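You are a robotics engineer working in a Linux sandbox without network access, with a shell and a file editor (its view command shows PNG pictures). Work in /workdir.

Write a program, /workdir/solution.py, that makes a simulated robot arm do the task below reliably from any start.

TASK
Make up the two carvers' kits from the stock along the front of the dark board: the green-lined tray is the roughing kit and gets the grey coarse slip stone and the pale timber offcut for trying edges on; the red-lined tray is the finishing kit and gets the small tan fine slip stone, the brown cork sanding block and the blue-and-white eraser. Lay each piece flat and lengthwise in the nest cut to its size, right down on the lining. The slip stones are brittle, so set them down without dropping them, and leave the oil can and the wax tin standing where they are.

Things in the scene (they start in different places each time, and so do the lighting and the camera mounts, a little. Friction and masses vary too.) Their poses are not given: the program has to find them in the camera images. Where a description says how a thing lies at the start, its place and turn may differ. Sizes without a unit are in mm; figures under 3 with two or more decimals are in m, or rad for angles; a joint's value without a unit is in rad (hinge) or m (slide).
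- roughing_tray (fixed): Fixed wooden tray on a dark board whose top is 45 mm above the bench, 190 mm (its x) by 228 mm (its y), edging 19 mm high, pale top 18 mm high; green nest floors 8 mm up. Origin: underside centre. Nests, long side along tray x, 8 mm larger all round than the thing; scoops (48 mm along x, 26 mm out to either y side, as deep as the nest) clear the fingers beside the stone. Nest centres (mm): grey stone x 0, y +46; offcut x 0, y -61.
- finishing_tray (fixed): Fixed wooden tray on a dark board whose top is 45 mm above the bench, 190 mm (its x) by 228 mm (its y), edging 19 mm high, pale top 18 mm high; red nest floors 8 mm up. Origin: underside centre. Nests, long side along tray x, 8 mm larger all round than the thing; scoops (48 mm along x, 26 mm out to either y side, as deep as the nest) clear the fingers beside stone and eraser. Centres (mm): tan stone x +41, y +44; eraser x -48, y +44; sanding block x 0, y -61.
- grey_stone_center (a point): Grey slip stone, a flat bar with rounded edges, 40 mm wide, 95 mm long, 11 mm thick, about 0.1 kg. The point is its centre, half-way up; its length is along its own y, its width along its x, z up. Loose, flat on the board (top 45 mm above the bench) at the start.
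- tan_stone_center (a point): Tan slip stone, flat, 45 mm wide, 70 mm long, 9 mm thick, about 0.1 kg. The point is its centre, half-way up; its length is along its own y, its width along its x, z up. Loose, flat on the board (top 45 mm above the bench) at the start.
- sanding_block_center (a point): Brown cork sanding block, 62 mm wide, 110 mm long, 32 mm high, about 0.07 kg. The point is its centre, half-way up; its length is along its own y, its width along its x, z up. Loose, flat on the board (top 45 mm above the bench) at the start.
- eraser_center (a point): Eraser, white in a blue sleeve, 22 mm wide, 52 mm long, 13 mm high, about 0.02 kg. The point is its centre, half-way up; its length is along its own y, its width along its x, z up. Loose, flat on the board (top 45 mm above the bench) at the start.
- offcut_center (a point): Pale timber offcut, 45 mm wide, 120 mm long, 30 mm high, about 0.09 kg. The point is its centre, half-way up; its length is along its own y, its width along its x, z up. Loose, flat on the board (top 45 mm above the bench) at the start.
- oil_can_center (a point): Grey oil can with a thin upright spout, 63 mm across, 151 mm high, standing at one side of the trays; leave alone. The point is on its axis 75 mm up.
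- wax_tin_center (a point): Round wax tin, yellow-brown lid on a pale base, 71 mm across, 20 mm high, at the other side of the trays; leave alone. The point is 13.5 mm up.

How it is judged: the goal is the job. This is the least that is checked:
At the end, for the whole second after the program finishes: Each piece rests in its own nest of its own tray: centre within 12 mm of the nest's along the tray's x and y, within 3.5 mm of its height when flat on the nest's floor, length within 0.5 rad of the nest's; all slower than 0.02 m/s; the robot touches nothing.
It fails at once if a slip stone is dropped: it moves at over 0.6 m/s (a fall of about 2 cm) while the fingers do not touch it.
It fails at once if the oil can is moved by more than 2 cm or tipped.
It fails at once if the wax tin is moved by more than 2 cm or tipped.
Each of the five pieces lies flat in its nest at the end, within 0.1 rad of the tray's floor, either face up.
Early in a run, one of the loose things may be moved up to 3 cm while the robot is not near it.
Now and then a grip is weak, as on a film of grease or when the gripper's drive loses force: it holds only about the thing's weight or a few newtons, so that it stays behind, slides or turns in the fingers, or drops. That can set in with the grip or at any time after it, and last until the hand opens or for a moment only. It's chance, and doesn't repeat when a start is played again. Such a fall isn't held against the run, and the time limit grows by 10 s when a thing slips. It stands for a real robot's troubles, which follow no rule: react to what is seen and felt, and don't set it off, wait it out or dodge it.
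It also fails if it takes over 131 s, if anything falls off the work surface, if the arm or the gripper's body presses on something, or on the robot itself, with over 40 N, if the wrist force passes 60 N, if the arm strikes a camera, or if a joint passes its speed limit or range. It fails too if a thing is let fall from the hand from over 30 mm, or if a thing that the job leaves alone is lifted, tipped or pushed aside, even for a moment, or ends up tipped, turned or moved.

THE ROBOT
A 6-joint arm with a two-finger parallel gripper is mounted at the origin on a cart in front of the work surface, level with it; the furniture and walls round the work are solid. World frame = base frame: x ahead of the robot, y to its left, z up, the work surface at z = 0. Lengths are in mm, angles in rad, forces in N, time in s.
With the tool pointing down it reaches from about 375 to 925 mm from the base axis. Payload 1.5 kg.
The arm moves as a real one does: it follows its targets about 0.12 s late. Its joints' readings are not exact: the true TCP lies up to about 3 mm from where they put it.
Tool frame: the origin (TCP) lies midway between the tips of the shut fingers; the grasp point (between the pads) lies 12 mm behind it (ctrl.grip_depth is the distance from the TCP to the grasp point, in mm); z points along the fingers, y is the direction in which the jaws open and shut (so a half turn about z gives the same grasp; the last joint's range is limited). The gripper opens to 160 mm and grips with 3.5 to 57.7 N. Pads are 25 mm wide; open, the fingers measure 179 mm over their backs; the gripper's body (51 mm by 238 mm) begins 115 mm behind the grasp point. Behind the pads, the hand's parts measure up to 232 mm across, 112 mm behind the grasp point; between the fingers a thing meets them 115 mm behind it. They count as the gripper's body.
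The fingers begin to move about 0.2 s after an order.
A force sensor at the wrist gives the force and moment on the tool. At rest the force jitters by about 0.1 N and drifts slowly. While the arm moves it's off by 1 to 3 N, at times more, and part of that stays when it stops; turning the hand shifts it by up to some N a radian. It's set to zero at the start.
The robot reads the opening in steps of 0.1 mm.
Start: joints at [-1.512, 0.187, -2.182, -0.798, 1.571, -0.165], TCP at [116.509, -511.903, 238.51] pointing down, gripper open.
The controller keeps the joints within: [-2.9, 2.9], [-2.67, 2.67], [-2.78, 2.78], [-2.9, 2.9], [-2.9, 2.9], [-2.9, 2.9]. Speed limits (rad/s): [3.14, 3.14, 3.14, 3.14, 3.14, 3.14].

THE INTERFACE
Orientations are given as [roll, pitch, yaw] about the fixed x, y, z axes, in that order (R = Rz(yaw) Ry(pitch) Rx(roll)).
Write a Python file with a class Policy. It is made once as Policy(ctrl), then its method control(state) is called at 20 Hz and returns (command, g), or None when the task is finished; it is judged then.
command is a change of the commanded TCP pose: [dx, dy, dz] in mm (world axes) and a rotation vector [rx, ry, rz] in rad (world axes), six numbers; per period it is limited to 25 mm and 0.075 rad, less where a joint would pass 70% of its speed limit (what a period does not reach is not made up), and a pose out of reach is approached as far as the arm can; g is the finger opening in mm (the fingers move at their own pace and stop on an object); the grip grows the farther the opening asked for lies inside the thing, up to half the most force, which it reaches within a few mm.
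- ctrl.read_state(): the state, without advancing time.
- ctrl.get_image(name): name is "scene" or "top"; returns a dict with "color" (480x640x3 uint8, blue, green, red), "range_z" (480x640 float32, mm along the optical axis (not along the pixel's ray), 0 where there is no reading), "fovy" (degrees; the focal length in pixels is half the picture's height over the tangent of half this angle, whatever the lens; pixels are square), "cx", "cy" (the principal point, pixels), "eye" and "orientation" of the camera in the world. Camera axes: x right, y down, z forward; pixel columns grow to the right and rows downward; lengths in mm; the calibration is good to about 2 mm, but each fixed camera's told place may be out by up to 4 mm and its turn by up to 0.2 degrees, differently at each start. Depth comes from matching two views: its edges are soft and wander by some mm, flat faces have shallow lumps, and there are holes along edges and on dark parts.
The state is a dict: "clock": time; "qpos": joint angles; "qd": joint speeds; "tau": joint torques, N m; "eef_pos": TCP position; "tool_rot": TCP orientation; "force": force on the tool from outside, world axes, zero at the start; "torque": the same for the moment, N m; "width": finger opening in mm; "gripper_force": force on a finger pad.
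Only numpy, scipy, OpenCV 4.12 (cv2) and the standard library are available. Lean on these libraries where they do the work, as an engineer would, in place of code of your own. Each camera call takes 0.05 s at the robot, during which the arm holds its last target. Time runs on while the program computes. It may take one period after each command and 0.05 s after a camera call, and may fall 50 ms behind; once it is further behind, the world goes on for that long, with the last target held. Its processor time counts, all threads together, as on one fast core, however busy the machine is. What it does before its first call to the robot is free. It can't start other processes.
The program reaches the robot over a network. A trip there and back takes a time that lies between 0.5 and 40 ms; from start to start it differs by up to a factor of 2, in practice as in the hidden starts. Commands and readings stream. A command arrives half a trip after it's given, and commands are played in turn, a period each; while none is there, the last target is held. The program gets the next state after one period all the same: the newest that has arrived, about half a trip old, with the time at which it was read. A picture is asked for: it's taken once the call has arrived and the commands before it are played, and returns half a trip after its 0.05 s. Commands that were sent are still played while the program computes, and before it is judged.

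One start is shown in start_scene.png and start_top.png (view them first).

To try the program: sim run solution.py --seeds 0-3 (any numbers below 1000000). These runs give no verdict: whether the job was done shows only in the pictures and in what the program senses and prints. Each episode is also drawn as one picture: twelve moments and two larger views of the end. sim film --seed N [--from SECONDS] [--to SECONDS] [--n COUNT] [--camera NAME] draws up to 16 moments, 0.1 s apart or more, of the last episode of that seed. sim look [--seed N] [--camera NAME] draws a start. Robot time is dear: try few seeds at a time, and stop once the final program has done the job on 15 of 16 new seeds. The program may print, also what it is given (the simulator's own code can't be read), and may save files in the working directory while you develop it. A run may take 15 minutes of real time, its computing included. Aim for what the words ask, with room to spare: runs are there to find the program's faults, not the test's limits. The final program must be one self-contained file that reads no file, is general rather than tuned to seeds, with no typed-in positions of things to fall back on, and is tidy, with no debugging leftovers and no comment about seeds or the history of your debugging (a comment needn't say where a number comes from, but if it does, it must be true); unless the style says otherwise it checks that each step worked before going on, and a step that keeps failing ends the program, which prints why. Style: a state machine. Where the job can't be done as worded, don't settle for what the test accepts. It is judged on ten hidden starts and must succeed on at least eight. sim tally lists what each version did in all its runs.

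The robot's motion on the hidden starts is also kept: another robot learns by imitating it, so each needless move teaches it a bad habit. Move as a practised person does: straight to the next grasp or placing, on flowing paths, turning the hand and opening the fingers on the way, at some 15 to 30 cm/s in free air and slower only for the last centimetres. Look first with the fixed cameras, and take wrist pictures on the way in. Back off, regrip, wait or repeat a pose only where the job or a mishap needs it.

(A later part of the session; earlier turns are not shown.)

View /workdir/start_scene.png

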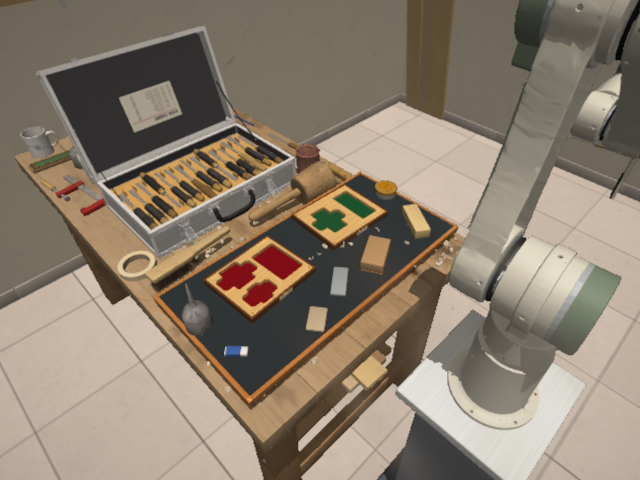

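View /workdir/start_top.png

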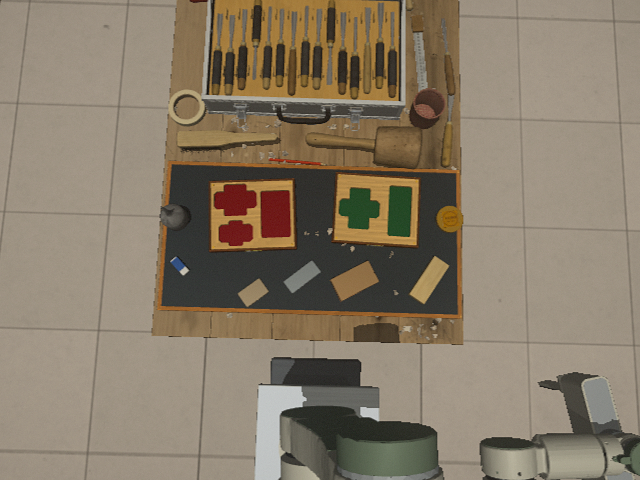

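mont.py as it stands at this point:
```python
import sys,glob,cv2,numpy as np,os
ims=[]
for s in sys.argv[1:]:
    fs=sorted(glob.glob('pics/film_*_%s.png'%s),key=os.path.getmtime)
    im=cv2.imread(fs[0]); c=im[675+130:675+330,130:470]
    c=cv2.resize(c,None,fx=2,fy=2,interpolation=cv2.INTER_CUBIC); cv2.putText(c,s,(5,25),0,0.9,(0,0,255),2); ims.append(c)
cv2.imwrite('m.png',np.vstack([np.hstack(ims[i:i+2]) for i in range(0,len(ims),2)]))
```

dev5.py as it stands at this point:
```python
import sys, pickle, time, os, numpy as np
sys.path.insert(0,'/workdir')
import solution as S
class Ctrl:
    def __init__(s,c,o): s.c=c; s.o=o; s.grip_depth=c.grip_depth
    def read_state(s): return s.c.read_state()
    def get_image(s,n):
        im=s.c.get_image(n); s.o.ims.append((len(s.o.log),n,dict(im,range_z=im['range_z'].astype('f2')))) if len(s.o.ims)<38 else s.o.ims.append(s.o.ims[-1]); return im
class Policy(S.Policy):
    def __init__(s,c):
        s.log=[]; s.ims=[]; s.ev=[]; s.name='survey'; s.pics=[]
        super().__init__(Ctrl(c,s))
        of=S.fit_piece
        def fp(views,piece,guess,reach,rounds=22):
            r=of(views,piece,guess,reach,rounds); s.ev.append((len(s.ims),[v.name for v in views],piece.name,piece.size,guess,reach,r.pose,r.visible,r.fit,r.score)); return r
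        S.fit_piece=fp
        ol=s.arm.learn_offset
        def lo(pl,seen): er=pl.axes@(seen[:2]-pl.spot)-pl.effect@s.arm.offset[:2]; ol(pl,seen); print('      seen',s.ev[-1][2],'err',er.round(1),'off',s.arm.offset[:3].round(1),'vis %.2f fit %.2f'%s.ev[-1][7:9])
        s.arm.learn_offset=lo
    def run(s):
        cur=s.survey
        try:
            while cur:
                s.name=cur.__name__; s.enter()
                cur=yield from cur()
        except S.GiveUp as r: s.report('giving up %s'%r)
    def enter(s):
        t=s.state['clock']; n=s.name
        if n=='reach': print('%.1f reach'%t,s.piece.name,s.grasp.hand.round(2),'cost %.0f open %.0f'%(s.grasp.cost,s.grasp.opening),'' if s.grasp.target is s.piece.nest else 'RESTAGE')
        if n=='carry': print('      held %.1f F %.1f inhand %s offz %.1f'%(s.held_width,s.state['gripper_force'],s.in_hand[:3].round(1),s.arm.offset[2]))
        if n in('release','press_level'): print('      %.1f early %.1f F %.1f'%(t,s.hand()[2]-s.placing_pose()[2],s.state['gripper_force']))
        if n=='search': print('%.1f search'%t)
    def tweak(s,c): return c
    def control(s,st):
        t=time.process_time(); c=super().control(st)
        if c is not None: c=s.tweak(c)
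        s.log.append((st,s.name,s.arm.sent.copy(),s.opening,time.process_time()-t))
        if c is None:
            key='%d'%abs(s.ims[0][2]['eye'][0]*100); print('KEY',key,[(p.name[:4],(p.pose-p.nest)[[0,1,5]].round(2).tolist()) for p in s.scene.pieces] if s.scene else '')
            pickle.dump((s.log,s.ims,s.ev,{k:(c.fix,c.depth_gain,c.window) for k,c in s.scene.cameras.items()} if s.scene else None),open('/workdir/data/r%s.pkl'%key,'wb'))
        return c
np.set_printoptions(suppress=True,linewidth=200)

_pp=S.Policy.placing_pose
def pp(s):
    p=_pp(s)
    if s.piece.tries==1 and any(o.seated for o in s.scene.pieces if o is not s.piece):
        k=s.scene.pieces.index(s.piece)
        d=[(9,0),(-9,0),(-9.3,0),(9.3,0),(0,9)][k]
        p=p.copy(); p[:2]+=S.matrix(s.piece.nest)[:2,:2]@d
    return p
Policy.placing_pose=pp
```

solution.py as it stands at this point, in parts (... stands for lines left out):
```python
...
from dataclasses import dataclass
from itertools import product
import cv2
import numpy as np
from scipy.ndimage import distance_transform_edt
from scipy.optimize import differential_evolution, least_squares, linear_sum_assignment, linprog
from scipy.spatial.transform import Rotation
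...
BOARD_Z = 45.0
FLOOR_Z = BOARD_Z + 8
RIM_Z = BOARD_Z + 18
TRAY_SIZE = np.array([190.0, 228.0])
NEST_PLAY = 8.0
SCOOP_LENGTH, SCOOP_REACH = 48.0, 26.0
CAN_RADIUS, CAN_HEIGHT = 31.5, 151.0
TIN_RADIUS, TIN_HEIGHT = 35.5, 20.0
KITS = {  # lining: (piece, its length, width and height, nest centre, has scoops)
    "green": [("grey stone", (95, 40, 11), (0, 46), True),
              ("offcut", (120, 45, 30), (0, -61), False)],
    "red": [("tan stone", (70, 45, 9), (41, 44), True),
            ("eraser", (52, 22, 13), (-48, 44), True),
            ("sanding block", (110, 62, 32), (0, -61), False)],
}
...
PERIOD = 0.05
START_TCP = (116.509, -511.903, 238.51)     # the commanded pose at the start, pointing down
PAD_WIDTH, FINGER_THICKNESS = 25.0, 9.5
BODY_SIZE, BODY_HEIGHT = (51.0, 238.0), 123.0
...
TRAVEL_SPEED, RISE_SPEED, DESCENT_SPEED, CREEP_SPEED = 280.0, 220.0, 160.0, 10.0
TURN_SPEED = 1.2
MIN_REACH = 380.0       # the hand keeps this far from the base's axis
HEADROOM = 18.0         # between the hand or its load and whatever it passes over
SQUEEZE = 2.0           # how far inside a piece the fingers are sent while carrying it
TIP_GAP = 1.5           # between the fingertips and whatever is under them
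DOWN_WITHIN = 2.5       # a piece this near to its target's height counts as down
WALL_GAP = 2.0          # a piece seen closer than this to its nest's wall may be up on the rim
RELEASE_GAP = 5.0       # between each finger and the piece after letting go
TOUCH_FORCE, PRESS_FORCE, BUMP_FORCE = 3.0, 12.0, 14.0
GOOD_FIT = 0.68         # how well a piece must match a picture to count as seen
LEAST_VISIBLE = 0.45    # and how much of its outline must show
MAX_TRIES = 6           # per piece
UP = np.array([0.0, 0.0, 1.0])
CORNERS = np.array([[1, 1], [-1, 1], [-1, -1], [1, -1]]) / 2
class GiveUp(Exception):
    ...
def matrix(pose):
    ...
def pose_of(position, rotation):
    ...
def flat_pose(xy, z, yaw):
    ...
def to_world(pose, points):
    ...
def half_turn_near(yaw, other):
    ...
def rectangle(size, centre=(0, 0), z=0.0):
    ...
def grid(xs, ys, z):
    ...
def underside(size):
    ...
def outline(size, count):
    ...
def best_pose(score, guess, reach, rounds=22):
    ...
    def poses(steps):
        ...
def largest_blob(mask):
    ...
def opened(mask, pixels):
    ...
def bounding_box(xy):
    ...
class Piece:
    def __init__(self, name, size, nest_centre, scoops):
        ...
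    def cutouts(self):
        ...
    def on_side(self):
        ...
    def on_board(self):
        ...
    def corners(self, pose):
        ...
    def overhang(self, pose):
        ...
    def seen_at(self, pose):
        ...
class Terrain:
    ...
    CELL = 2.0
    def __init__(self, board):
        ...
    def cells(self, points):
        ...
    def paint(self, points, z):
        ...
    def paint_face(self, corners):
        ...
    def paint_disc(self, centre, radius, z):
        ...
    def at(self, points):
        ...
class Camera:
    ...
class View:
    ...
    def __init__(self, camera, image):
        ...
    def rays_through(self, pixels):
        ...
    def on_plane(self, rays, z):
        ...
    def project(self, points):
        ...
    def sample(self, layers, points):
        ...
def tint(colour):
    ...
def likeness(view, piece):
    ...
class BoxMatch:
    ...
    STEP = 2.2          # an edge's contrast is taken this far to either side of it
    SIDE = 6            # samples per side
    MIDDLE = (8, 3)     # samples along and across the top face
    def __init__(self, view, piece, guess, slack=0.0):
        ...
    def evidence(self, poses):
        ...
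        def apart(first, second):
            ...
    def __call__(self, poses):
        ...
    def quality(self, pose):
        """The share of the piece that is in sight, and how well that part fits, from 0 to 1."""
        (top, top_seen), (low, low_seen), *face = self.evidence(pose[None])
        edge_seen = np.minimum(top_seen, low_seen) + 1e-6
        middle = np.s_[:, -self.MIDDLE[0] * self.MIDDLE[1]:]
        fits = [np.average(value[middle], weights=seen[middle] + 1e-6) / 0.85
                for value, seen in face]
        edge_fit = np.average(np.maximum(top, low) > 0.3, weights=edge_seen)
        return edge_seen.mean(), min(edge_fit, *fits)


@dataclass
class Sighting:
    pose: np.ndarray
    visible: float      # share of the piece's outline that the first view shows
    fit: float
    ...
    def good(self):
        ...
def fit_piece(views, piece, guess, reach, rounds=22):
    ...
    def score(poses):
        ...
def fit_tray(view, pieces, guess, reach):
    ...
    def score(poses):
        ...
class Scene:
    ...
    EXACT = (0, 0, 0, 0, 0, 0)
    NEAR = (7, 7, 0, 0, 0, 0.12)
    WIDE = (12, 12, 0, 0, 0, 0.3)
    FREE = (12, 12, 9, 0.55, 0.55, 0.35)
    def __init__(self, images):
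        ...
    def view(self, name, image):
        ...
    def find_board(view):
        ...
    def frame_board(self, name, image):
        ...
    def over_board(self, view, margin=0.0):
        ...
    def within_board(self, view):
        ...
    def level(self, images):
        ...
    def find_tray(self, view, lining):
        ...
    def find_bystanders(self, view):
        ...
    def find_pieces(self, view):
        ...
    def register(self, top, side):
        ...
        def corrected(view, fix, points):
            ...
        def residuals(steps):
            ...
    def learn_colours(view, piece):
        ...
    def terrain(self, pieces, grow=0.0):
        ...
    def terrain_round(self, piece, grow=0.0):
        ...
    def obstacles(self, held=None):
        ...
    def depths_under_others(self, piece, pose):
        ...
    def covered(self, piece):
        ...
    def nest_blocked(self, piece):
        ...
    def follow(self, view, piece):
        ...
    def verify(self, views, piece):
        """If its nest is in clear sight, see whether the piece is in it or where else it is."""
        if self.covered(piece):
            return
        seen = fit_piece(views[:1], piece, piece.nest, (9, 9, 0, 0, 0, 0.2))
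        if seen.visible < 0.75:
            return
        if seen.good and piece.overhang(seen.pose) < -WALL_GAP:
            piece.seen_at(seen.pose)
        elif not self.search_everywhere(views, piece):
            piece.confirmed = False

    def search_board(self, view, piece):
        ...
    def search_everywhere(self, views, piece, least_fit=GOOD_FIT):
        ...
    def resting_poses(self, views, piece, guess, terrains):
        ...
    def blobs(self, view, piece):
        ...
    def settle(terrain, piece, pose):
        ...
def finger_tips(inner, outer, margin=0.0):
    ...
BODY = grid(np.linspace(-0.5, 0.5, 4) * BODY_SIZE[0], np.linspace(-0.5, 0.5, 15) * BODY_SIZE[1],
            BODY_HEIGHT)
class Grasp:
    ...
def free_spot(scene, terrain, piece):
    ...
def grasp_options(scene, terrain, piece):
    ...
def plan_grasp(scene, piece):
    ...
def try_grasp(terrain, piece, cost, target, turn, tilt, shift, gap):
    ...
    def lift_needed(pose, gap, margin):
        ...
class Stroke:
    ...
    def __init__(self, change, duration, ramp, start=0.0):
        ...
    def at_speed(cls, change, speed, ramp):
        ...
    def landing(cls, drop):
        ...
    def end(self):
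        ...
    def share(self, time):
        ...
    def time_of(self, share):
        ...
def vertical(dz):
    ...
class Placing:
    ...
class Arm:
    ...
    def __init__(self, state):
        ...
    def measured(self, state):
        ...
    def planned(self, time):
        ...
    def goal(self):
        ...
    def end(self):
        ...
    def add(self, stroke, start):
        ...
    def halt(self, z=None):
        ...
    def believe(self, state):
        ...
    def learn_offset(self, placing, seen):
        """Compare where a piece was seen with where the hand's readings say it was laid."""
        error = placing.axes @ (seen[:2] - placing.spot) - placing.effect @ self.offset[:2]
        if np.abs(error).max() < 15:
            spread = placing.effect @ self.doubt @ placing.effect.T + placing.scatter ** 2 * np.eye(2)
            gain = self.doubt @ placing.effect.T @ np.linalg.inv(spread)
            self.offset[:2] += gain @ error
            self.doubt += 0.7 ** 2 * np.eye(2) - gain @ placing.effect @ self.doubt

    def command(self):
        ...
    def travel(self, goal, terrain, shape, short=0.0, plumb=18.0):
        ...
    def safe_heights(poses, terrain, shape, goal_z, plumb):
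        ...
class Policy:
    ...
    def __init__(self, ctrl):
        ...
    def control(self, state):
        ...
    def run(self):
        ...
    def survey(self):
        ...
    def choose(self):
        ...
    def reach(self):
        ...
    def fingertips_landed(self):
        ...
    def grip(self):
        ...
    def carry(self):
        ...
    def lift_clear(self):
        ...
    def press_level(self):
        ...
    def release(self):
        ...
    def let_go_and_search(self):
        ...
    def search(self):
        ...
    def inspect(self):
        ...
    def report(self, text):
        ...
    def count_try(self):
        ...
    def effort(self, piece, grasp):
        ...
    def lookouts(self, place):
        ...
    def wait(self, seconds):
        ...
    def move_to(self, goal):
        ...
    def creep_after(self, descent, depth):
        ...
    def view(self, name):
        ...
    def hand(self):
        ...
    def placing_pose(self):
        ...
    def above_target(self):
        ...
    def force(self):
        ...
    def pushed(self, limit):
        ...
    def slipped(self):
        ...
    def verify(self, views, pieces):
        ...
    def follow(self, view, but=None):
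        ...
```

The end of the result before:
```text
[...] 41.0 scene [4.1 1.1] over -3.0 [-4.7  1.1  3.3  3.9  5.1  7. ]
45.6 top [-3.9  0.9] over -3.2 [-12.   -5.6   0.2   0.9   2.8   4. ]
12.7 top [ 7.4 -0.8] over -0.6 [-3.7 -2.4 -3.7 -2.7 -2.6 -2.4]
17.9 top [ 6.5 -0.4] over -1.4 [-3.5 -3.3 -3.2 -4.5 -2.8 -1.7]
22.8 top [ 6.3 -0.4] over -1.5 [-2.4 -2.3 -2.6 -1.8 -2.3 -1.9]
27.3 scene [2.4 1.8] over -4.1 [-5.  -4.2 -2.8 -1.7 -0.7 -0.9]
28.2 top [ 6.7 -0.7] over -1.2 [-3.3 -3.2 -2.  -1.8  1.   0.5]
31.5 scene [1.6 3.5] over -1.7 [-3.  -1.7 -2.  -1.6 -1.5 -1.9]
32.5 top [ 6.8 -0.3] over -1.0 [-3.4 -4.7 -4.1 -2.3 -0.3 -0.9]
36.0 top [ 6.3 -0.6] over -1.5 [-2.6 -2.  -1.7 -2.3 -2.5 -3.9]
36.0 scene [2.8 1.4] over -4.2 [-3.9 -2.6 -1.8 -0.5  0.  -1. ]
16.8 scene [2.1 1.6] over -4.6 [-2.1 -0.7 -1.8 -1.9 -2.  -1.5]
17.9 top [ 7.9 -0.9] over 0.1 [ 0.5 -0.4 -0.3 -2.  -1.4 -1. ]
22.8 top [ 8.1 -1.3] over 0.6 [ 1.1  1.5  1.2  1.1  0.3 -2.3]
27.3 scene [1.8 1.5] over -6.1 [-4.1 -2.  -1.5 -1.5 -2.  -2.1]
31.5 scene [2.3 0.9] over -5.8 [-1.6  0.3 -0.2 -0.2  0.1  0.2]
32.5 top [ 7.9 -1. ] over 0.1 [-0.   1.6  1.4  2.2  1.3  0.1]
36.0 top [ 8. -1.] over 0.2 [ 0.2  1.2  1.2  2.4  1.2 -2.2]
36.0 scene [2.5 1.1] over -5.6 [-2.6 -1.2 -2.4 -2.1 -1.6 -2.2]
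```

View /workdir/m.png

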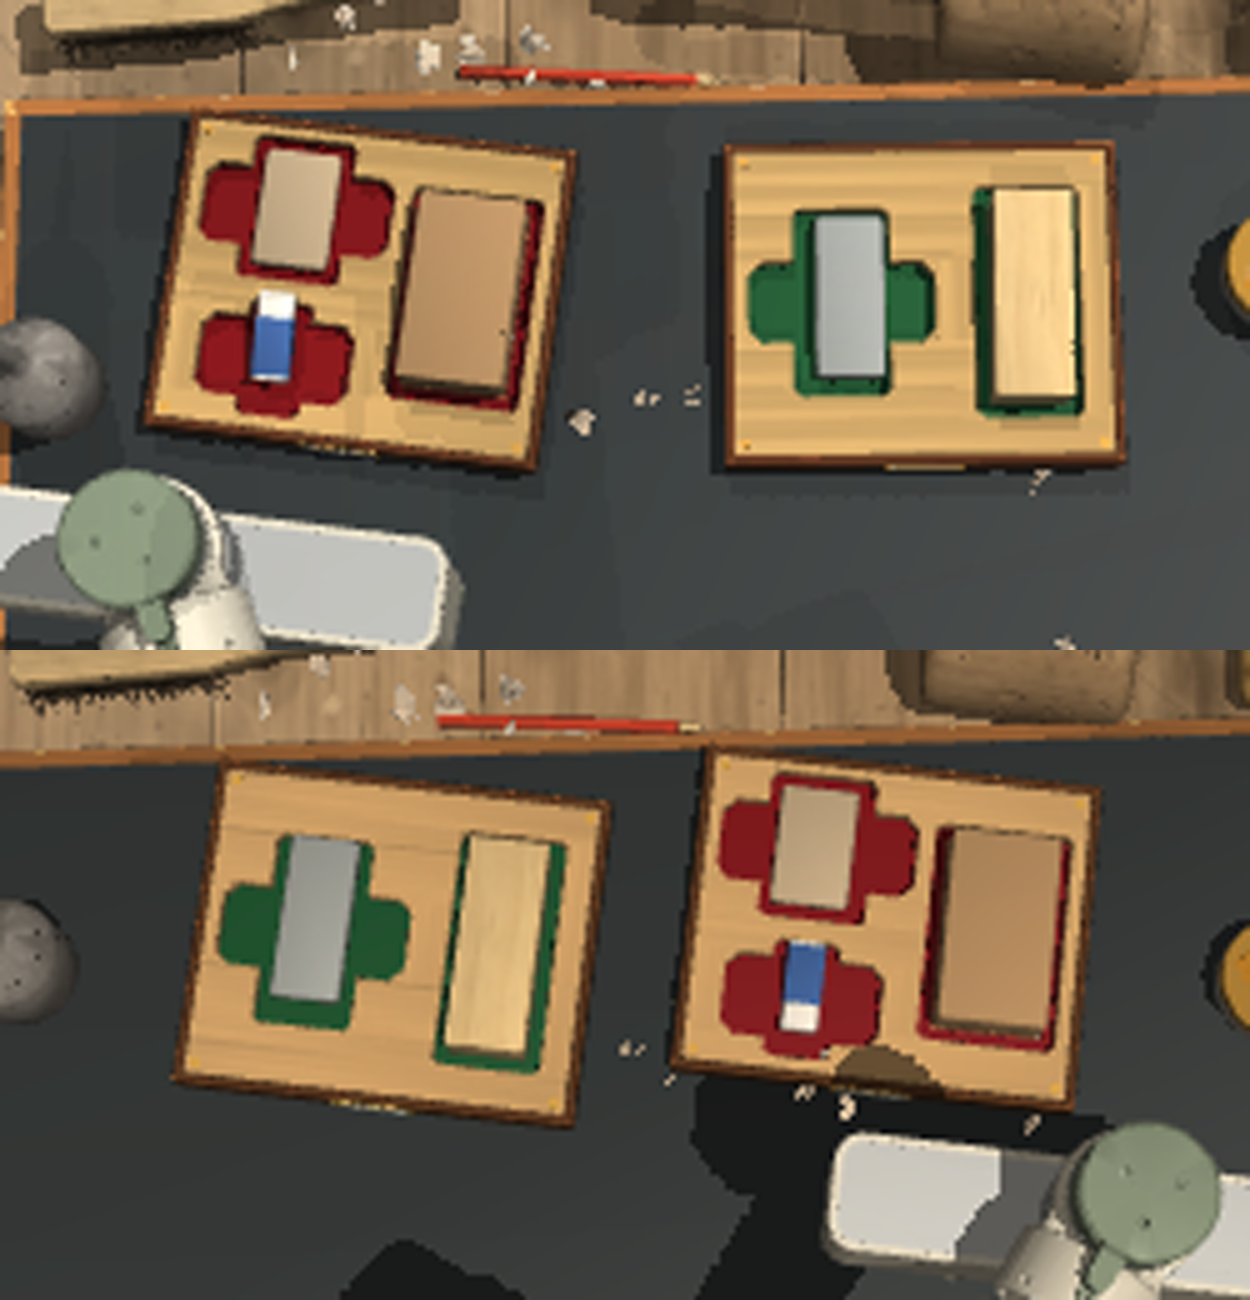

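```bash
cd /workdir && cat > sides.py <<'E'
import pickle,sys,glob,time,numpy as np,solution as S
np.set_printoptions(precision=2,suppress=True,linewidth=200)
fix=lambda im: dict(im,range_z=im['range_z'].astype('f4'))
rows=[]
for f in sorted(glob.glob('data/r*.pkl')):
    log,ims,ev,cams=pickle.load(open(f,'rb'))
    try: sc=S.Scene({n:fix(im) for _,n,im in ims[:2]})
    except Exception as e: print(f,e); continue
    for i,n,im in ims[2:]:
        if n!='top': continue
        v=sc.view(n,fix(im))
        for p in sc.pieces:
            s=S.fit_piece([v],p,p.nest,(9,9,0,0,0,.2))
            if s.visible<.75 or not s.good or p.overhang(s.pose)>-2: continue
            m=S.BoxMatch(v,p,p.nest); (top,ts),(low,ls),(like,cl),(lev,_)=m.evidence(s.pose[None])
            sl=like[0,:24].reshape(4,6).mean(1); sv=cl[0,:24].reshape(4,6).mean(1)
            rows.append((np.where(sv>.7,sl,1).min(),f[5:11],round(log[min(i,len(log)-1)][0]['clock'],1),p.name,sl,round(s.score,2),(s.pose-p.nest)[:2]))
rows.sort(key=lambda r:r[0]); print(len(rows))
for r in rows[:45]: print('%.2f'%r[0],*r[1:])
E
python sides.py
cat > se.py <<'E'
import pickle,sys,time,numpy as np,solution as S
np.set_printoptions(precision=2,suppress=True,linewidth=200)
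log,ims,ev,cams=pickle.load(open('data/r%s.pkl'%sys.argv[1],'rb'))
fix=lambda im: dict(im,range_z=im['range_z'].astype('f4'))
sc=S.Scene({n:fix(im) for _,n,im in ims[:2]})
p=[p for p in sc.pieces if sys.argv[2] in p.name][0]
for i,n,im in ims[2:]:
    if n!='top': continue
    v=sc.view(n,fix(im)); p.pose=p.nest.copy(); p.seated=True; p.confirmed=False
    t=time.process_time(); ok=sc.search_everywhere([v],p)
    print('%.1f'%log[min(i,len(log)-1)][0]['clock'],ok,p.seated,p.confirmed,p.pose-p.nest,'%.1f'%p.overhang(p.pose),'%.0f ms'%(1000*(time.process_time()-t)))
E
python se.py 29068 eraser
```

```text
213
0.00 r29068 39.5 eraser [0.96 0.63 0.   0.64] 1.22 [-3.84  1.04]
0.00 r29068 26.1 eraser [0.95 0.64 0.   0.65] 1.2 [-3.84  0.99]
0.00 r29068 34.9 eraser [0.92 0.61 0.   0.66] 1.19 [-3.61  1.38]
0.00 r29068 45.6 eraser [0.98 0.63 0.   0.64] 1.22 [-3.89  0.9 ]
0.00 r29068 30.6 eraser [0.83 0.6  0.   0.67] 1.03 [-3.09  0.96]
0.00 r29787 21.5 eraser [0.   0.82 0.99 0.8 ] 1.28 [-4.75 -2.35]
0.00 r29787 28.0 eraser [0.   0.81 0.98 0.8 ] 1.26 [-4.84 -2.25]
0.00 r29787 38.0 eraser [0.   0.8  0.97 0.8 ] 1.28 [-4.8  -2.18]
0.00 r29787 33.5 eraser [0.   0.81 0.98 0.8 ] 1.26 [-4.99 -2.18]
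0.75 r32274 43.9 eraser [0.75 0.81 0.96 0.85] 1.45 [-1.04 -1.06]
0.76 r32274 38.3 eraser [0.76 0.8  0.96 0.87] 1.47 [-1.05 -1.  ]
0.76 r32274 28.7 eraser [0.76 0.77 0.96 0.82] 1.45 [-1.   -0.92]
0.76 r32274 40.6 eraser [0.76 0.78 0.96 0.85] 1.45 [-1.26 -0.98]
0.76 r29895 36.2 eraser [0.76 0.86 0.9  0.94] 1.54 [-0.48 -0.89]
0.77 r32274 33.6 eraser [0.77 0.81 0.96 0.86] 1.46 [-1.35 -0.94]
0.77 r29895 46.3 eraser [0.77 0.86 0.9  0.95] 1.49 [-0.6 -0.9]
0.77 r31869 30.1 eraser [0.81 0.88 0.89 0.77] 1.54 [-0.81 -0.7 ]
0.77 r29895 53.0 eraser [0.77 0.86 0.9  0.95] 1.52 [-0.58 -0.83]
0.78 r29895 31.9 eraser [0.78 0.85 0.9  0.95] 1.54 [-0.63 -0.81]
0.79 r29895 26.6 eraser [0.79 0.85 0.89 0.95] 1.53 [-0.61 -0.8 ]
0.81 r30460 37.2 eraser [0.81 0.89 0.92 0.85] 1.42 [-1.02 -1.03]
0.81 r29529 41.9 grey stone [0.81 1.   1.   0.97] 1.43 [0.33 0.39]
0.81 r30460 46.3 eraser [0.81 0.9  0.92 0.86] 1.42 [-0.96 -1.  ]
0.82 r30460 40.1 eraser [0.82 0.89 0.92 0.86] 1.4 [-0.97 -0.8 ]
0.82 r32521 39.6 grey stone [0.82 1.   1.   1.  ] 1.52 [ 1.83 -0.03]
0.82 r30460 33.1 eraser [0.82 0.91 0.92 0.86] 1.43 [-0.96 -0.98]
0.82 r32521 28.1 grey stone [0.82 1.   1.   1.  ] 1.52 [ 1.73 -0.  ]
0.83 r30460 50.4 eraser [0.83 0.9  0.92 0.88] 1.44 [-0.95 -0.91]
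0.83 r31142 44.1 eraser [0.83 0.94 0.92 0.89] 1.46 [1.81 1.23]
0.84 r31142 33.9 eraser [0.84 0.95 0.92 0.89] 1.51 [1.82 1.2 ]
0.84 r31142 29.0 eraser [0.84 0.96 0.9  0.87] 1.5 [1.78 1.13]
0.85 r29529 37.4 grey stone [0.85 1.   1.   0.97] 1.42 [0.18 0.3 ]
0.85 r32521 45.4 grey stone [0.85 0.99 1.   1.  ] 1.53 [1.6  0.04]
0.86 r31142 27.1 eraser [0.86 0.96 0.92 0.87] 1.5 [1.68 1.25]
0.86 r29529 32.3 grey stone [0.86 1.   1.   0.98] 1.43 [0.03 0.62]
0.86 r30096 31.9 eraser [0.93 0.86 0.95 0.95] 1.63 [ 0.97 -1.24]
0.86 r29529 41.9 tan stone [0.86 0.93 1.   0.99] 1.38 [-0.36 -0.31]
0.87 r30096 36.3 eraser [0.92 0.87 0.97 0.94] 1.62 [ 0.92 -1.31]
0.87 r31142 39.7 eraser [0.87 0.96 0.91 0.88] 1.44 [1.65 1.16]
0.87 r32516 24.4 eraser [0.87 0.97 0.89 0.96] 1.5 [-1.53  0.21]
0.87 r32516 38.5 eraser [0.87 0.97 0.9  0.96] 1.52 [-1.42  0.22]
0.87 r32516 34.4 eraser [0.87 0.97 0.89 0.94] 1.52 [-1.46  0.07]
0.87 r32516 20.2 eraser [0.87 0.97 0.89 0.94] 1.52 [-1.24  0.05]
0.88 r32516 42.9 eraser [0.88 0.96 0.89 0.95] 1.51 [-1.43  0.13]
0.90 r32516 29.9 eraser [0.95 0.96 0.9  0.94] 1.51 [-1.16 -0.3 ]
4.2 True False False [-111.75 -462.85   -8.      0.      0.     -1.34] 482.4 132 ms
9.6 True False False [-111.8  -462.59   -8.      0.      0.     -1.33] 482.2 136 ms
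15.4 False True False [0. 0. 0. 0. 0. 0.] -8.0 135 ms
21.1 False True False [0. 0. 0. 0. 0. 0.] -8.0 177 ms
26.1 True False False [12.83 -0.83  5.1   0.   -0.22  0.01] 5.8 274 ms
30.6 True False False [12.87 -0.97  5.1   0.01 -0.22  0.02] 5.9 273 ms
34.9 True False False [12.89 -1.16  5.1   0.   -0.22 -0.01] 5.8 279 ms
39.5 True False False [12.92 -0.83  5.1   0.01 -0.22  0.01] 5.9 261 ms
41.9 False True False [0. 0. 0. 0. 0. 0.] -8.0 11 ms
45.6 True False False [13.08 -0.89  5.1   0.   -0.22  0.02] 6.1 268 ms
```

```bash
cd /workdir && python se.py 29787 eraser; python - <<'E'
s=open('solution.py').read()
def r(a,b):
    global s
    assert s.count(a)==1,a
    s=s.replace(a,b)
r('''        return edge_seen.mean(), min(edge_fit, *fits)
''','''        return edge_seen.mean(), min(edge_fit, *fits)

    def fills_outline(self, pose):
        """Does the piece's colour reach all four sides? A two-tone piece can be fitted short."""
        like, seen = (part[0, :4 * self.SIDE].reshape(4, self.SIDE)
                      for part in self.evidence(pose[None])[2])
        return np.maximum(like, 1 - seen).mean(axis=1).min() > 0.5
''')
r('''        if seen.good and piece.overhang(seen.pose) < -WALL_GAP:
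''','''        if (seen.good and piece.overhang(seen.pose) < -WALL_GAP and not piece.stopped_high
                and BoxMatch(views[0], piece, piece.nest).fills_outline(seen.pose)):
''')
r('''            spread = placing.effect @ self.doubt @ placing.effect.T + placing.scatter ** 2 * np.eye(2)
''','''            spread = placing.effect @ self.doubt @ placing.effect.T
            spread += placing.scatter ** 2 * np.eye(2)
''')
open('solution.py','w').write(s)
E
cat > allver.py <<'E'
import pickle,sys,glob,time,numpy as np,solution as S
np.set_printoptions(precision=2,suppress=True,linewidth=200)
fix=lambda im: dict(im,range_z=im['range_z'].astype('f4'))
n_ok=0;tot=0;T=[]
for f in sorted(glob.glob('data/r*.pkl')):
    log,ims,ev,cams=pickle.load(open(f,'rb'))
    sc=S.Scene({n:fix(im) for _,n,im in ims[:2]})
    for p in sc.pieces: p.pose=p.nest.copy()
    for i,n,im in ims[2:]:
        if n!='top': continue
        v=sc.view(n,fix(im))
        for p in sc.pieces:
            s=S.fit_piece([v],p,p.nest,(9,9,0,0,0,.2))
            if s.visible<.75 or not s.good or p.overhang(s.pose)>-2: continue
            for high in (False,True):
                p.pose=p.nest.copy(); p.size=p.flat_size; p.seated=True; p.confirmed=False; p.stopped_high=high
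                t=time.process_time(); sc.verify([v],p); T.append(time.process_time()-t); tot+=1
                if p.confirmed: n_ok+=1
                else: print(f[5:11],'%.1f'%log[min(i,len(log)-1)][0]['clock'],p.name,high,p.seated,p.pose-p.nest,'vis %.2f'%s.visible)
            p.pose=p.nest.copy(); p.size=p.flat_size
print(n_ok,tot,np.mean(T[::2]),np.mean(T[1::2]))
E
python allver.py
```

```text
7.5 False True False [0. 0. 0. 0. 0. 0.] -8.0 14 ms
13.4 False True False [0. 0. 0. 0. 0. 0.] -8.0 105 ms
18.2 True False False [-13.47  -2.82   5.08   0.02   0.23  -0.02] 6.6 455 ms
21.5 True False False [-13.57  -2.61   5.07   0.01   0.23  -0.01] 6.5 385 ms
28.0 True False False [-13.68  -2.73   5.46   0.01   0.25  -0.  ] 6.6 490 ms
33.5 True False False [-13.45  -2.75   5.08   0.02   0.23  -0.  ] 6.4 288 ms
38.0 True False False [-13.46  -2.66   5.08   0.01   0.23  -0.  ] 6.4 295 ms
r29068 26.1 eraser False False [12.83 -0.83  5.1   0.   -0.22  0.01] vis 1.00
r29068 26.1 eraser True False [12.83 -0.83  5.1   0.   -0.22  0.01] vis 1.00
r29068 30.6 eraser False False [12.87 -0.97  5.1   0.01 -0.22  0.02] vis 1.00
r29068 30.6 eraser True False [12.87 -0.97  5.1   0.01 -0.22  0.02] vis 1.00
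r29068 34.9 eraser False False [12.89 -1.16  5.1   0.   -0.22 -0.01] vis 1.00
r29068 34.9 eraser True False [12.89 -1.16  5.1   0.   -0.22 -0.01] vis 1.00
r29068 39.5 eraser False False [12.92 -0.83  5.1   0.01 -0.22  0.01] vis 1.00
r29068 39.5 eraser True False [12.92 -0.83  5.1   0.01 -0.22  0.01] vis 1.00
r29068 45.6 eraser False False [13.08 -0.89  5.1   0.   -0.22  0.02] vis 1.00
r29068 45.6 eraser True False [13.08 -0.89  5.1   0.   -0.22  0.02] vis 1.00
r29787 21.5 eraser False False [-13.57  -2.61   5.07   0.01   0.23  -0.01] vis 1.00
r29787 21.5 eraser True False [-13.57  -2.61   5.07   0.01   0.23  -0.01] vis 1.00
r29787 28.0 eraser False False [-13.68  -2.73   5.46   0.01   0.25  -0.  ] vis 1.00
r29787 28.0 eraser True False [-13.68  -2.73   5.46   0.01   0.25  -0.  ] vis 1.00
r29787 33.5 eraser False False [-13.45  -2.75   5.08   0.02   0.23  -0.  ] vis 1.00
r29787 33.5 eraser True False [-13.45  -2.75   5.08   0.02   0.23  -0.  ] vis 1.00
r29787 38.0 eraser False False [-13.46  -2.66   5.08   0.01   0.23  -0.  ] vis 1.00
r29787 38.0 eraser True False [-13.46  -2.66   5.08   0.01   0.23  -0.  ] vis 1.00
408 426 0.030904310962441242 0.24434170397652596
```

```bash
cd /workdir && sed -i 's/(9.3,0),(0,9)\]/(12.5,0),(0,9)]/' dev5.py && sim run dev5.py --seeds 207 && python -c "
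import cv2,glob,os
f=sorted(glob.glob('pics/film_*_207.png'),key=os.path.getmtime)[-1]
cv2.imwrite('m.png',cv2.resize(cv2.imread(f)[675+140:675+270,170:420],None,fx=5,fy=5,interpolation=cv2.INTER_CUBIC))"
```

View /workdir/m.png

```text
seed 207: ran (50.98 s, 1.6 s of it while the program computed)
  peaks (forces smoothed over 0.04 s; joint_speed as a share of its limit): {'wrist_N': 19.1, 'joint_speed': 0.42}
  printed:
    0.0 reach grey stone [436.59  -7.39  46.5    0.     0.     0.97] cost 0 open 66 
    4.2 s: the offcut has been moved
          held 39.8 F 28.8 inhand [ 0.  -0.   4.3] offz 0.2
          6.7 early -0.5 F 28.9
    6.9 reach offcut [ 401.53 -272.22   61.      0.      0.     -1.55] cost 0 open 71 
          seen grey stone err [ 2.9 -4.7] off [-0.2 -3.7  0.2] vis 1.00 fit 1.00
          held 44.9 F 28.9 inhand [-3.8  0.  -1.3] offz 0.2
          12.2 early 4.5 F 26.5
    12.2 s: the offcut touched 5 mm early
          12.8 early 0.6 F 26.5
    13.1 reach eraser [ 456.95 -206.62   49.12   -0.      0.15   -1.48] cost 9 open 48 
          seen offcut err [-4.2 -0.8] off [-2.7 -4.6  0.2] vis 0.90 fit 0.23
    15.7 s: the offcut is not down in its nest
          held 21.0 F 28.8 inhand [-0.7  0.   2.1] offz 0.2
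          18.6 early 8.4 F 28.9
    18.6 s: the eraser touched 8 mm early
          18.6 early 8.4 F 28.9
    18.9 reach sanding block [414.97 195.72  63.     0.     0.    -1.52] cost 0 open 88 
          held 62.4 F 28.8 inhand [ 0.1 -0.  -2.3] offz 0.2
          23.5 early 9.4 F 28.8
    23.5 s: the sanding block touched 9 mm early
          23.6 early 9.3 F 28.9
    23.8 reach offcut [ 583.14 -180.05   74.18   -0.      0.09   -0.02] cost 0 open 71 
          seen eraser err [2.7 2. ] off [-2.5 -4.4  0.2] vis 1.00 fit 0.38
    26.2 s: the eraser is not down in its nest
          seen sanding block err [ 1.7 -0.8] off [-2.3 -4.4  0.2] vis 1.00 fit 0.25
    26.2 s: the sanding block is not down in its nest
          held 44.9 F 28.8 inhand [-0.7 -0.  -1.4] offz 0.2
          28.2 early 0.2 F 28.8
    28.5 reach sanding block [606.08 154.06  75.96   0.18   0.    -0.13] cost 0 open 88 
          held 62.4 F 28.8 inhand [-0.3 -0.  -2.4] offz 0.2
          32.8 early -0.1 F 28.8
    33.0 reach eraser [587.83 253.19  66.5    0.     0.08  -0.13] cost 24 open 48 
          held 20.8 F 28.8 inhand [-6.  -0.  -2.7] offz 0.2
          36.6 early -0.8 F 28.9
    36.9 reach tan stone [408.33 311.08  46.5    0.     0.    -0.25] cost 0 open 71 
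          held 44.6 F 28.8 inhand [-0.2 -0.   2.7] offz 0.2
          40.7 early 8.8 F 28.9
    40.7 s: the tan stone touched 9 mm early
          41.5 early 3.6 F 28.9
          seen tan stone err [-2.6  0.5] off [-2.3 -4.4  0.2] vis 1.00 fit 0.96
    43.3 s: the tan stone is not down in its nest
    43.3 reach tan stone [653.19 246.17  54.5    0.     0.    -0.16] cost 4 open 71 
          held 44.9 F 28.7 inhand [-6.2 -0.   2.7] offz 0.2
          47.6 early -0.5 F 28.7
    49.5 s: both kits are made up
    KEY 29068 [('grey', [2.85, -4.64, 0.01]), ('offc', [0.55, -0.77, -0.0]), ('tan ', [0.47, -0.03, 0.01]), ('eras', [0.03, 0.33, -0.01]), ('sand', [-0.48, 0.79, -0.01])]
seed 207 drawn, picture: /workdir/pics/film_67_207.png
1 run
```

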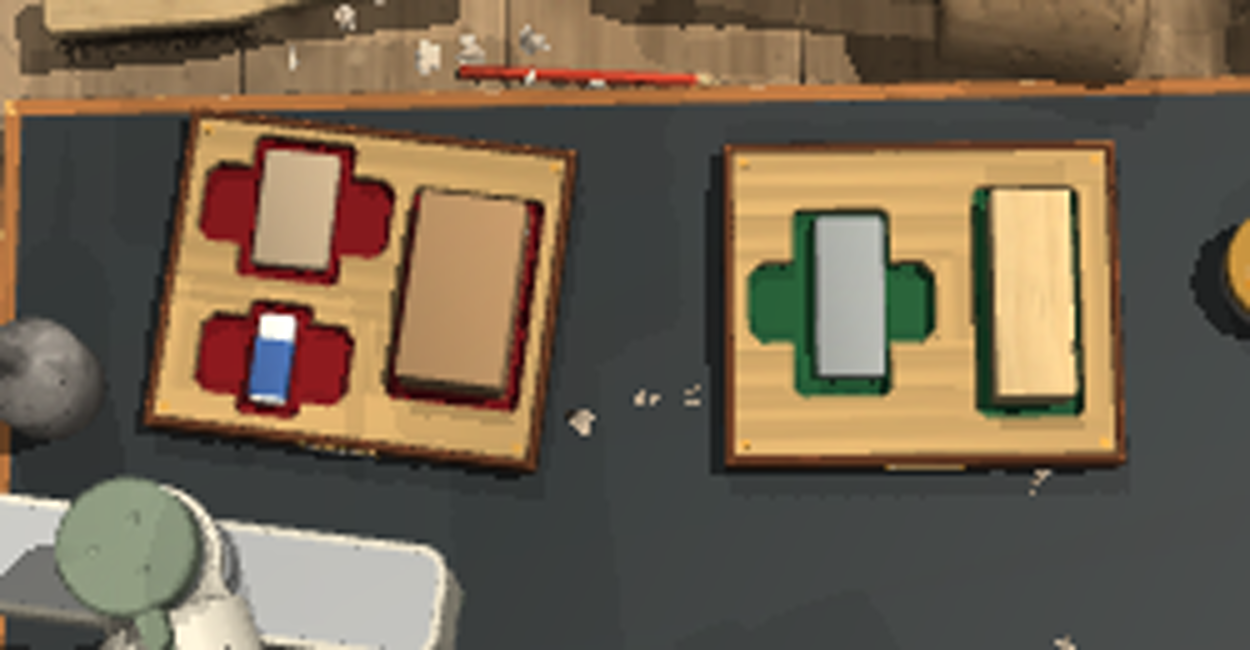

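```bash
cd /workdir && awk 'length>100{print FILENAME": "FNR": "length}' solution.py; sim run solution.py --seeds 300-303 | grep -v drawn
```

```text
seed 300: ran (30.76 s, 0.33 s of it while the program computed)
  peaks (forces smoothed over 0.04 s; joint_speed as a share of its limit): {'wrist_N': 19.71, 'joint_speed': 0.49}
  printed:
    2.1 s: the grey stone has been moved
    29.3 s: both kits are made up
seed 301: ran (30.61 s, 0.35 s of it while the program computed)
  peaks (forces smoothed over 0.04 s; joint_speed as a share of its limit): {'wrist_N': 17.68, 'joint_speed': 0.49}
  printed:
    29.2 s: both kits are made up
seed 302: ran (31.58 s, 0.51 s of it while the program computed)
  peaks (forces smoothed over 0.04 s; joint_speed as a share of its limit): {'wrist_N': 18.55, 'joint_speed': 0.49}
  printed:
    3.3 s: the eraser has been moved
    30.1 s: both kits are made up
seed 303: ran (31.22 s, 0.38 s of it while the program computed)
  peaks (forces smoothed over 0.04 s; joint_speed as a share of its limit): {'wrist_N': 18.9, 'joint_speed': 0.36}
  printed:
    2.0 s: the sanding block has been moved
    29.8 s: both kits are made up
4 run
```

```bash
cd /workdir && sim run solution.py --seeds 304-307 | grep -v drawn; python mont.py 300 301 302 303 304 305 306 307
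```

View /workdir/m.png

```text
seed 304: ran (30.62 s, 0.48 s of it while the program computed)
  peaks (forces smoothed over 0.04 s; joint_speed as a share of its limit): {'wrist_N': 20.47, 'joint_speed': 0.46}
  printed:
    7.5 s: the eraser has been moved
    9.1 s: the eraser has been moved
    29.2 s: both kits are made up
seed 305: ran (30.86 s, 0.4 s of it while the program computed)
  peaks (forces smoothed over 0.04 s; joint_speed as a share of its limit): {'wrist_N': 18.69, 'joint_speed': 0.44}
  printed:
    18.8 s: the eraser has been moved
    29.4 s: both kits are made up
seed 306: ran (32.32 s, 0.4 s of it while the program computed)
  peaks (forces smoothed over 0.04 s; joint_speed as a share of its limit): {'wrist_N': 19.96, 'joint_speed': 0.4}
  printed:
    4.0 s: the grey stone has been moved
    30.9 s: both kits are made up
seed 307: ran (31.46 s, 0.42 s of it while the program computed)
  peaks (forces smoothed over 0.04 s; joint_speed as a share of its limit): {'wrist_N': 20.74, 'joint_speed': 0.42}
  printed:
    3.3 s: the offcut has been moved
    30.0 s: both kits are made up
4 run
```

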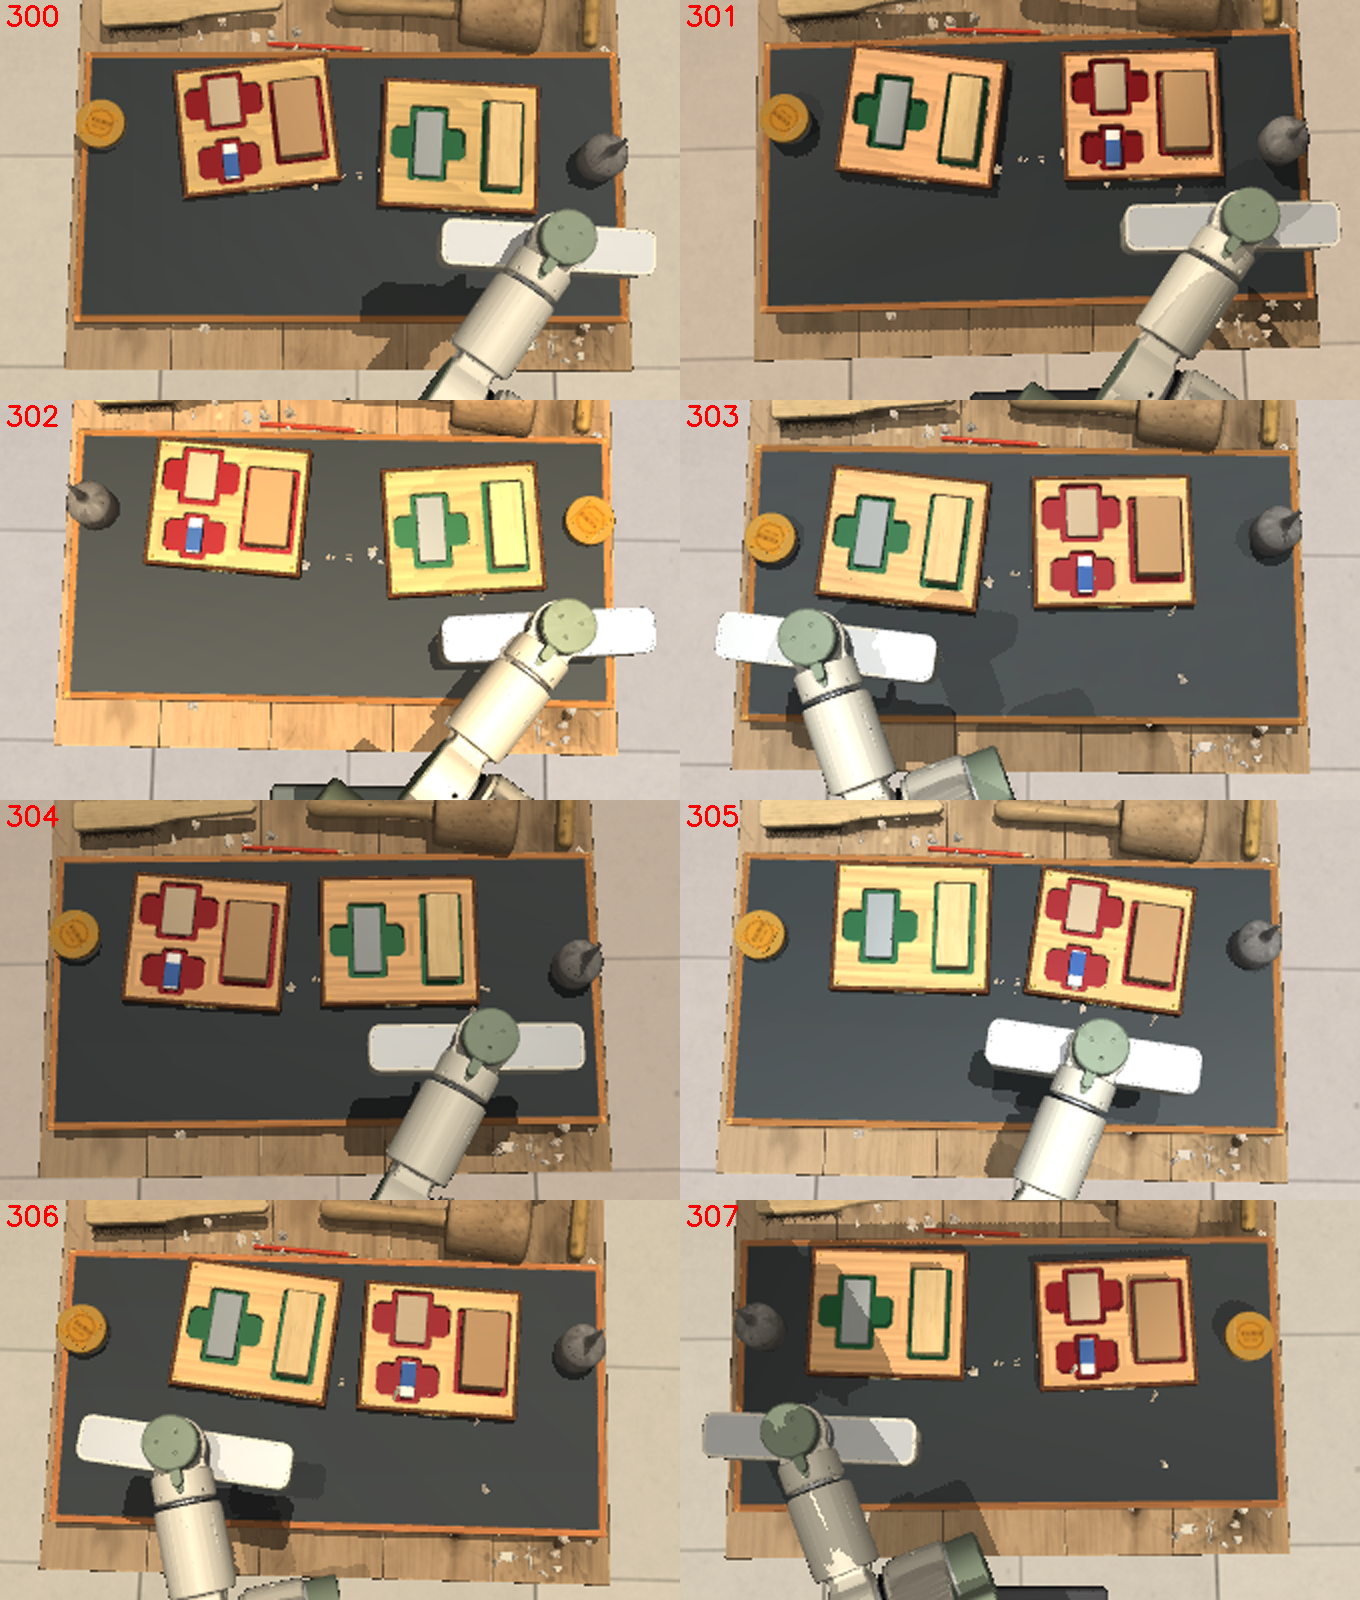

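```bash
cd /workdir && sim run solution.py --seeds 308-311 | grep -v drawn; sim run solution.py --seeds 312-315 | grep -v drawn; python mont.py 308 309 310 311 312 313 314 315; sim tally | tail -6
```

View /workdir/m.png

```text
seed 308: ran (32.39 s, 0.43 s of it while the program computed)
  peaks (forces smoothed over 0.04 s; joint_speed as a share of its limit): {'wrist_N': 12.45, 'joint_speed': 0.49}
  printed:
    3.4 s: the grey stone has been moved
    30.9 s: both kits are made up
seed 309: ran (31.52 s, 0.54 s of it while the program computed)
  peaks (forces smoothed over 0.04 s; joint_speed as a share of its limit): {'wrist_N': 20.66, 'joint_speed': 0.36}
  printed:
    9.1 s: the eraser has been moved
    30.0 s: both kits are made up
seed 310: ran (34.18 s, 0.79 s of it while the program computed)
  peaks (forces smoothed over 0.04 s; joint_speed as a share of its limit): {'wrist_N': 16.14, 'joint_speed': 0.5}
  printed:
    4.3 s: the grey stone has been moved
    32.7 s: both kits are made up
seed 311: ran (31.43 s, 0.38 s of it while the program computed)
  peaks (forces smoothed over 0.04 s; joint_speed as a share of its limit): {'wrist_N': 13.99, 'joint_speed': 0.49}
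  printed:
    30.0 s: both kits are made up
4 run
seed 312: ran (31.62 s, 0.37 s of it while the program computed)
  peaks (forces smoothed over 0.04 s; joint_speed as a share of its limit): {'wrist_N': 15.64, 'joint_speed': 0.44}
  printed:
    2.2 s: the offcut has been moved
    30.2 s: both kits are made up
seed 313: ran (31.07 s, 0.42 s of it while the program computed)
  peaks (forces smoothed over 0.04 s; joint_speed as a share of its limit): {'wrist_N': 15.61, 'joint_speed': 0.44}
  printed:
    7.8 s: the tan stone has been moved
    29.6 s: both kits are made up
seed 314: ran (31.67 s, 0.42 s of it while the program computed)
  peaks (forces smoothed over 0.04 s; joint_speed as a share of its limit): {'wrist_N': 12.41, 'joint_speed': 0.49}
  printed:
    2.5 s: the tan stone has been moved
    30.2 s: both kits are made up
seed 315: ran (32.62 s, 0.47 s of it while the program computed)
  peaks (forces smoothed over 0.04 s; joint_speed as a share of its limit): {'wrist_N': 16.01, 'joint_speed': 0.44}
  printed:
    2.0 s: the grey stone has been moved
    22.7 s: the tan stone touched 3 mm early
    31.1 s: both kits are made up
4 run
version 8, survey.py: 32 runs, on seeds 100-131; peak wrist force 0 N, highest fall 0 mm, largest shift of a thing to be left alone 0 mm
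version 9, solution.py: 8 runs, on seeds 200-207; peak wrist force 23 N, highest fall 0 mm, largest shift of a thing to be left alone 0 mm
version 10, dev.py: 2 runs, on seeds 200,207; peak wrist force 23 N, highest fall 0 mm, largest shift of a thing to be left alone 0 mm
version 11, dev5.py: 2 runs, on seeds 14,207; peak wrist force 19 N, highest fall 1 mm, largest shift of a thing to be left alone 0 mm
version 12, dev5.py: 1 runs, on seeds 207; peak wrist force 19 N, highest fall 1 mm, largest shift of a thing to be left alone 0 mm
version 13, solution.py as it stands: 16 runs, on seeds 300-315; peak wrist force 21 N, highest fall 0 mm, largest shift of a thing to be left alone 0 mm
```

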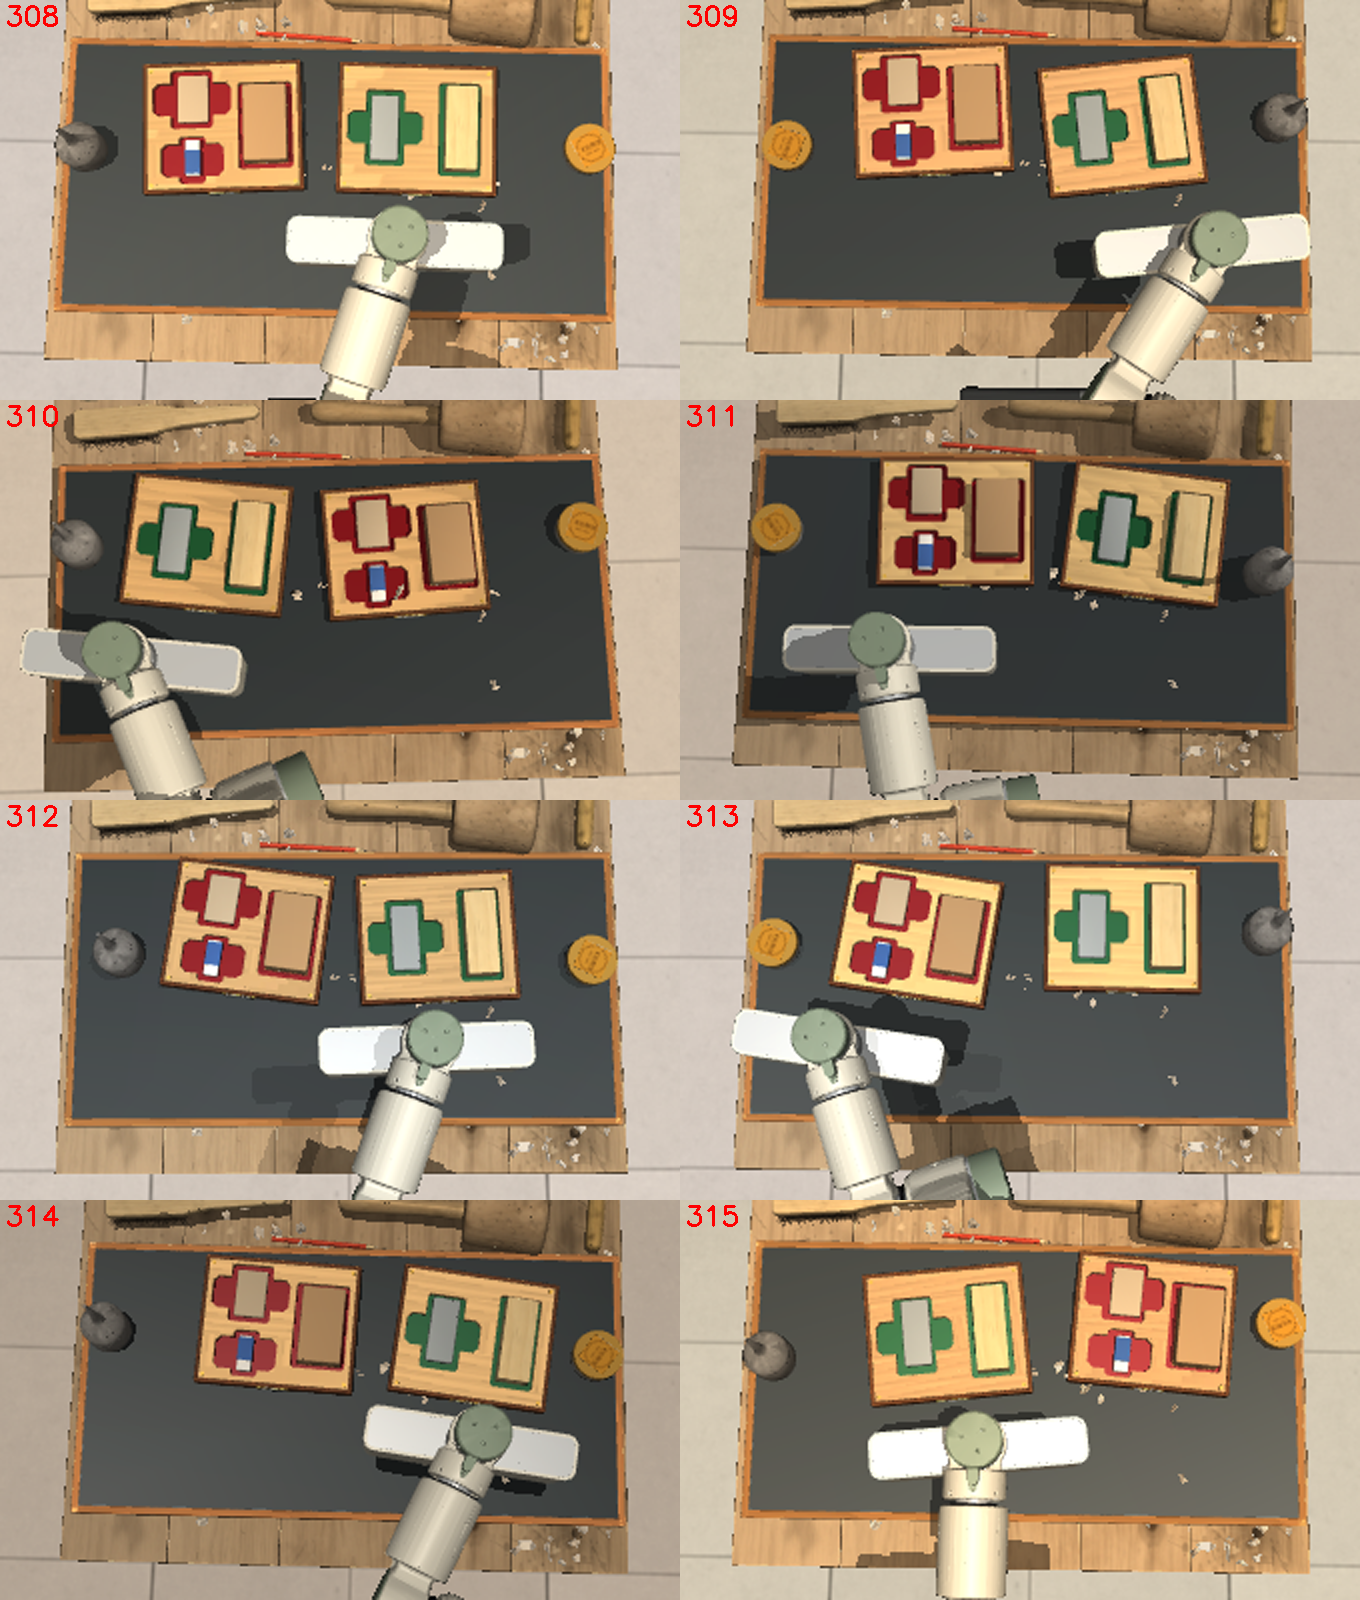

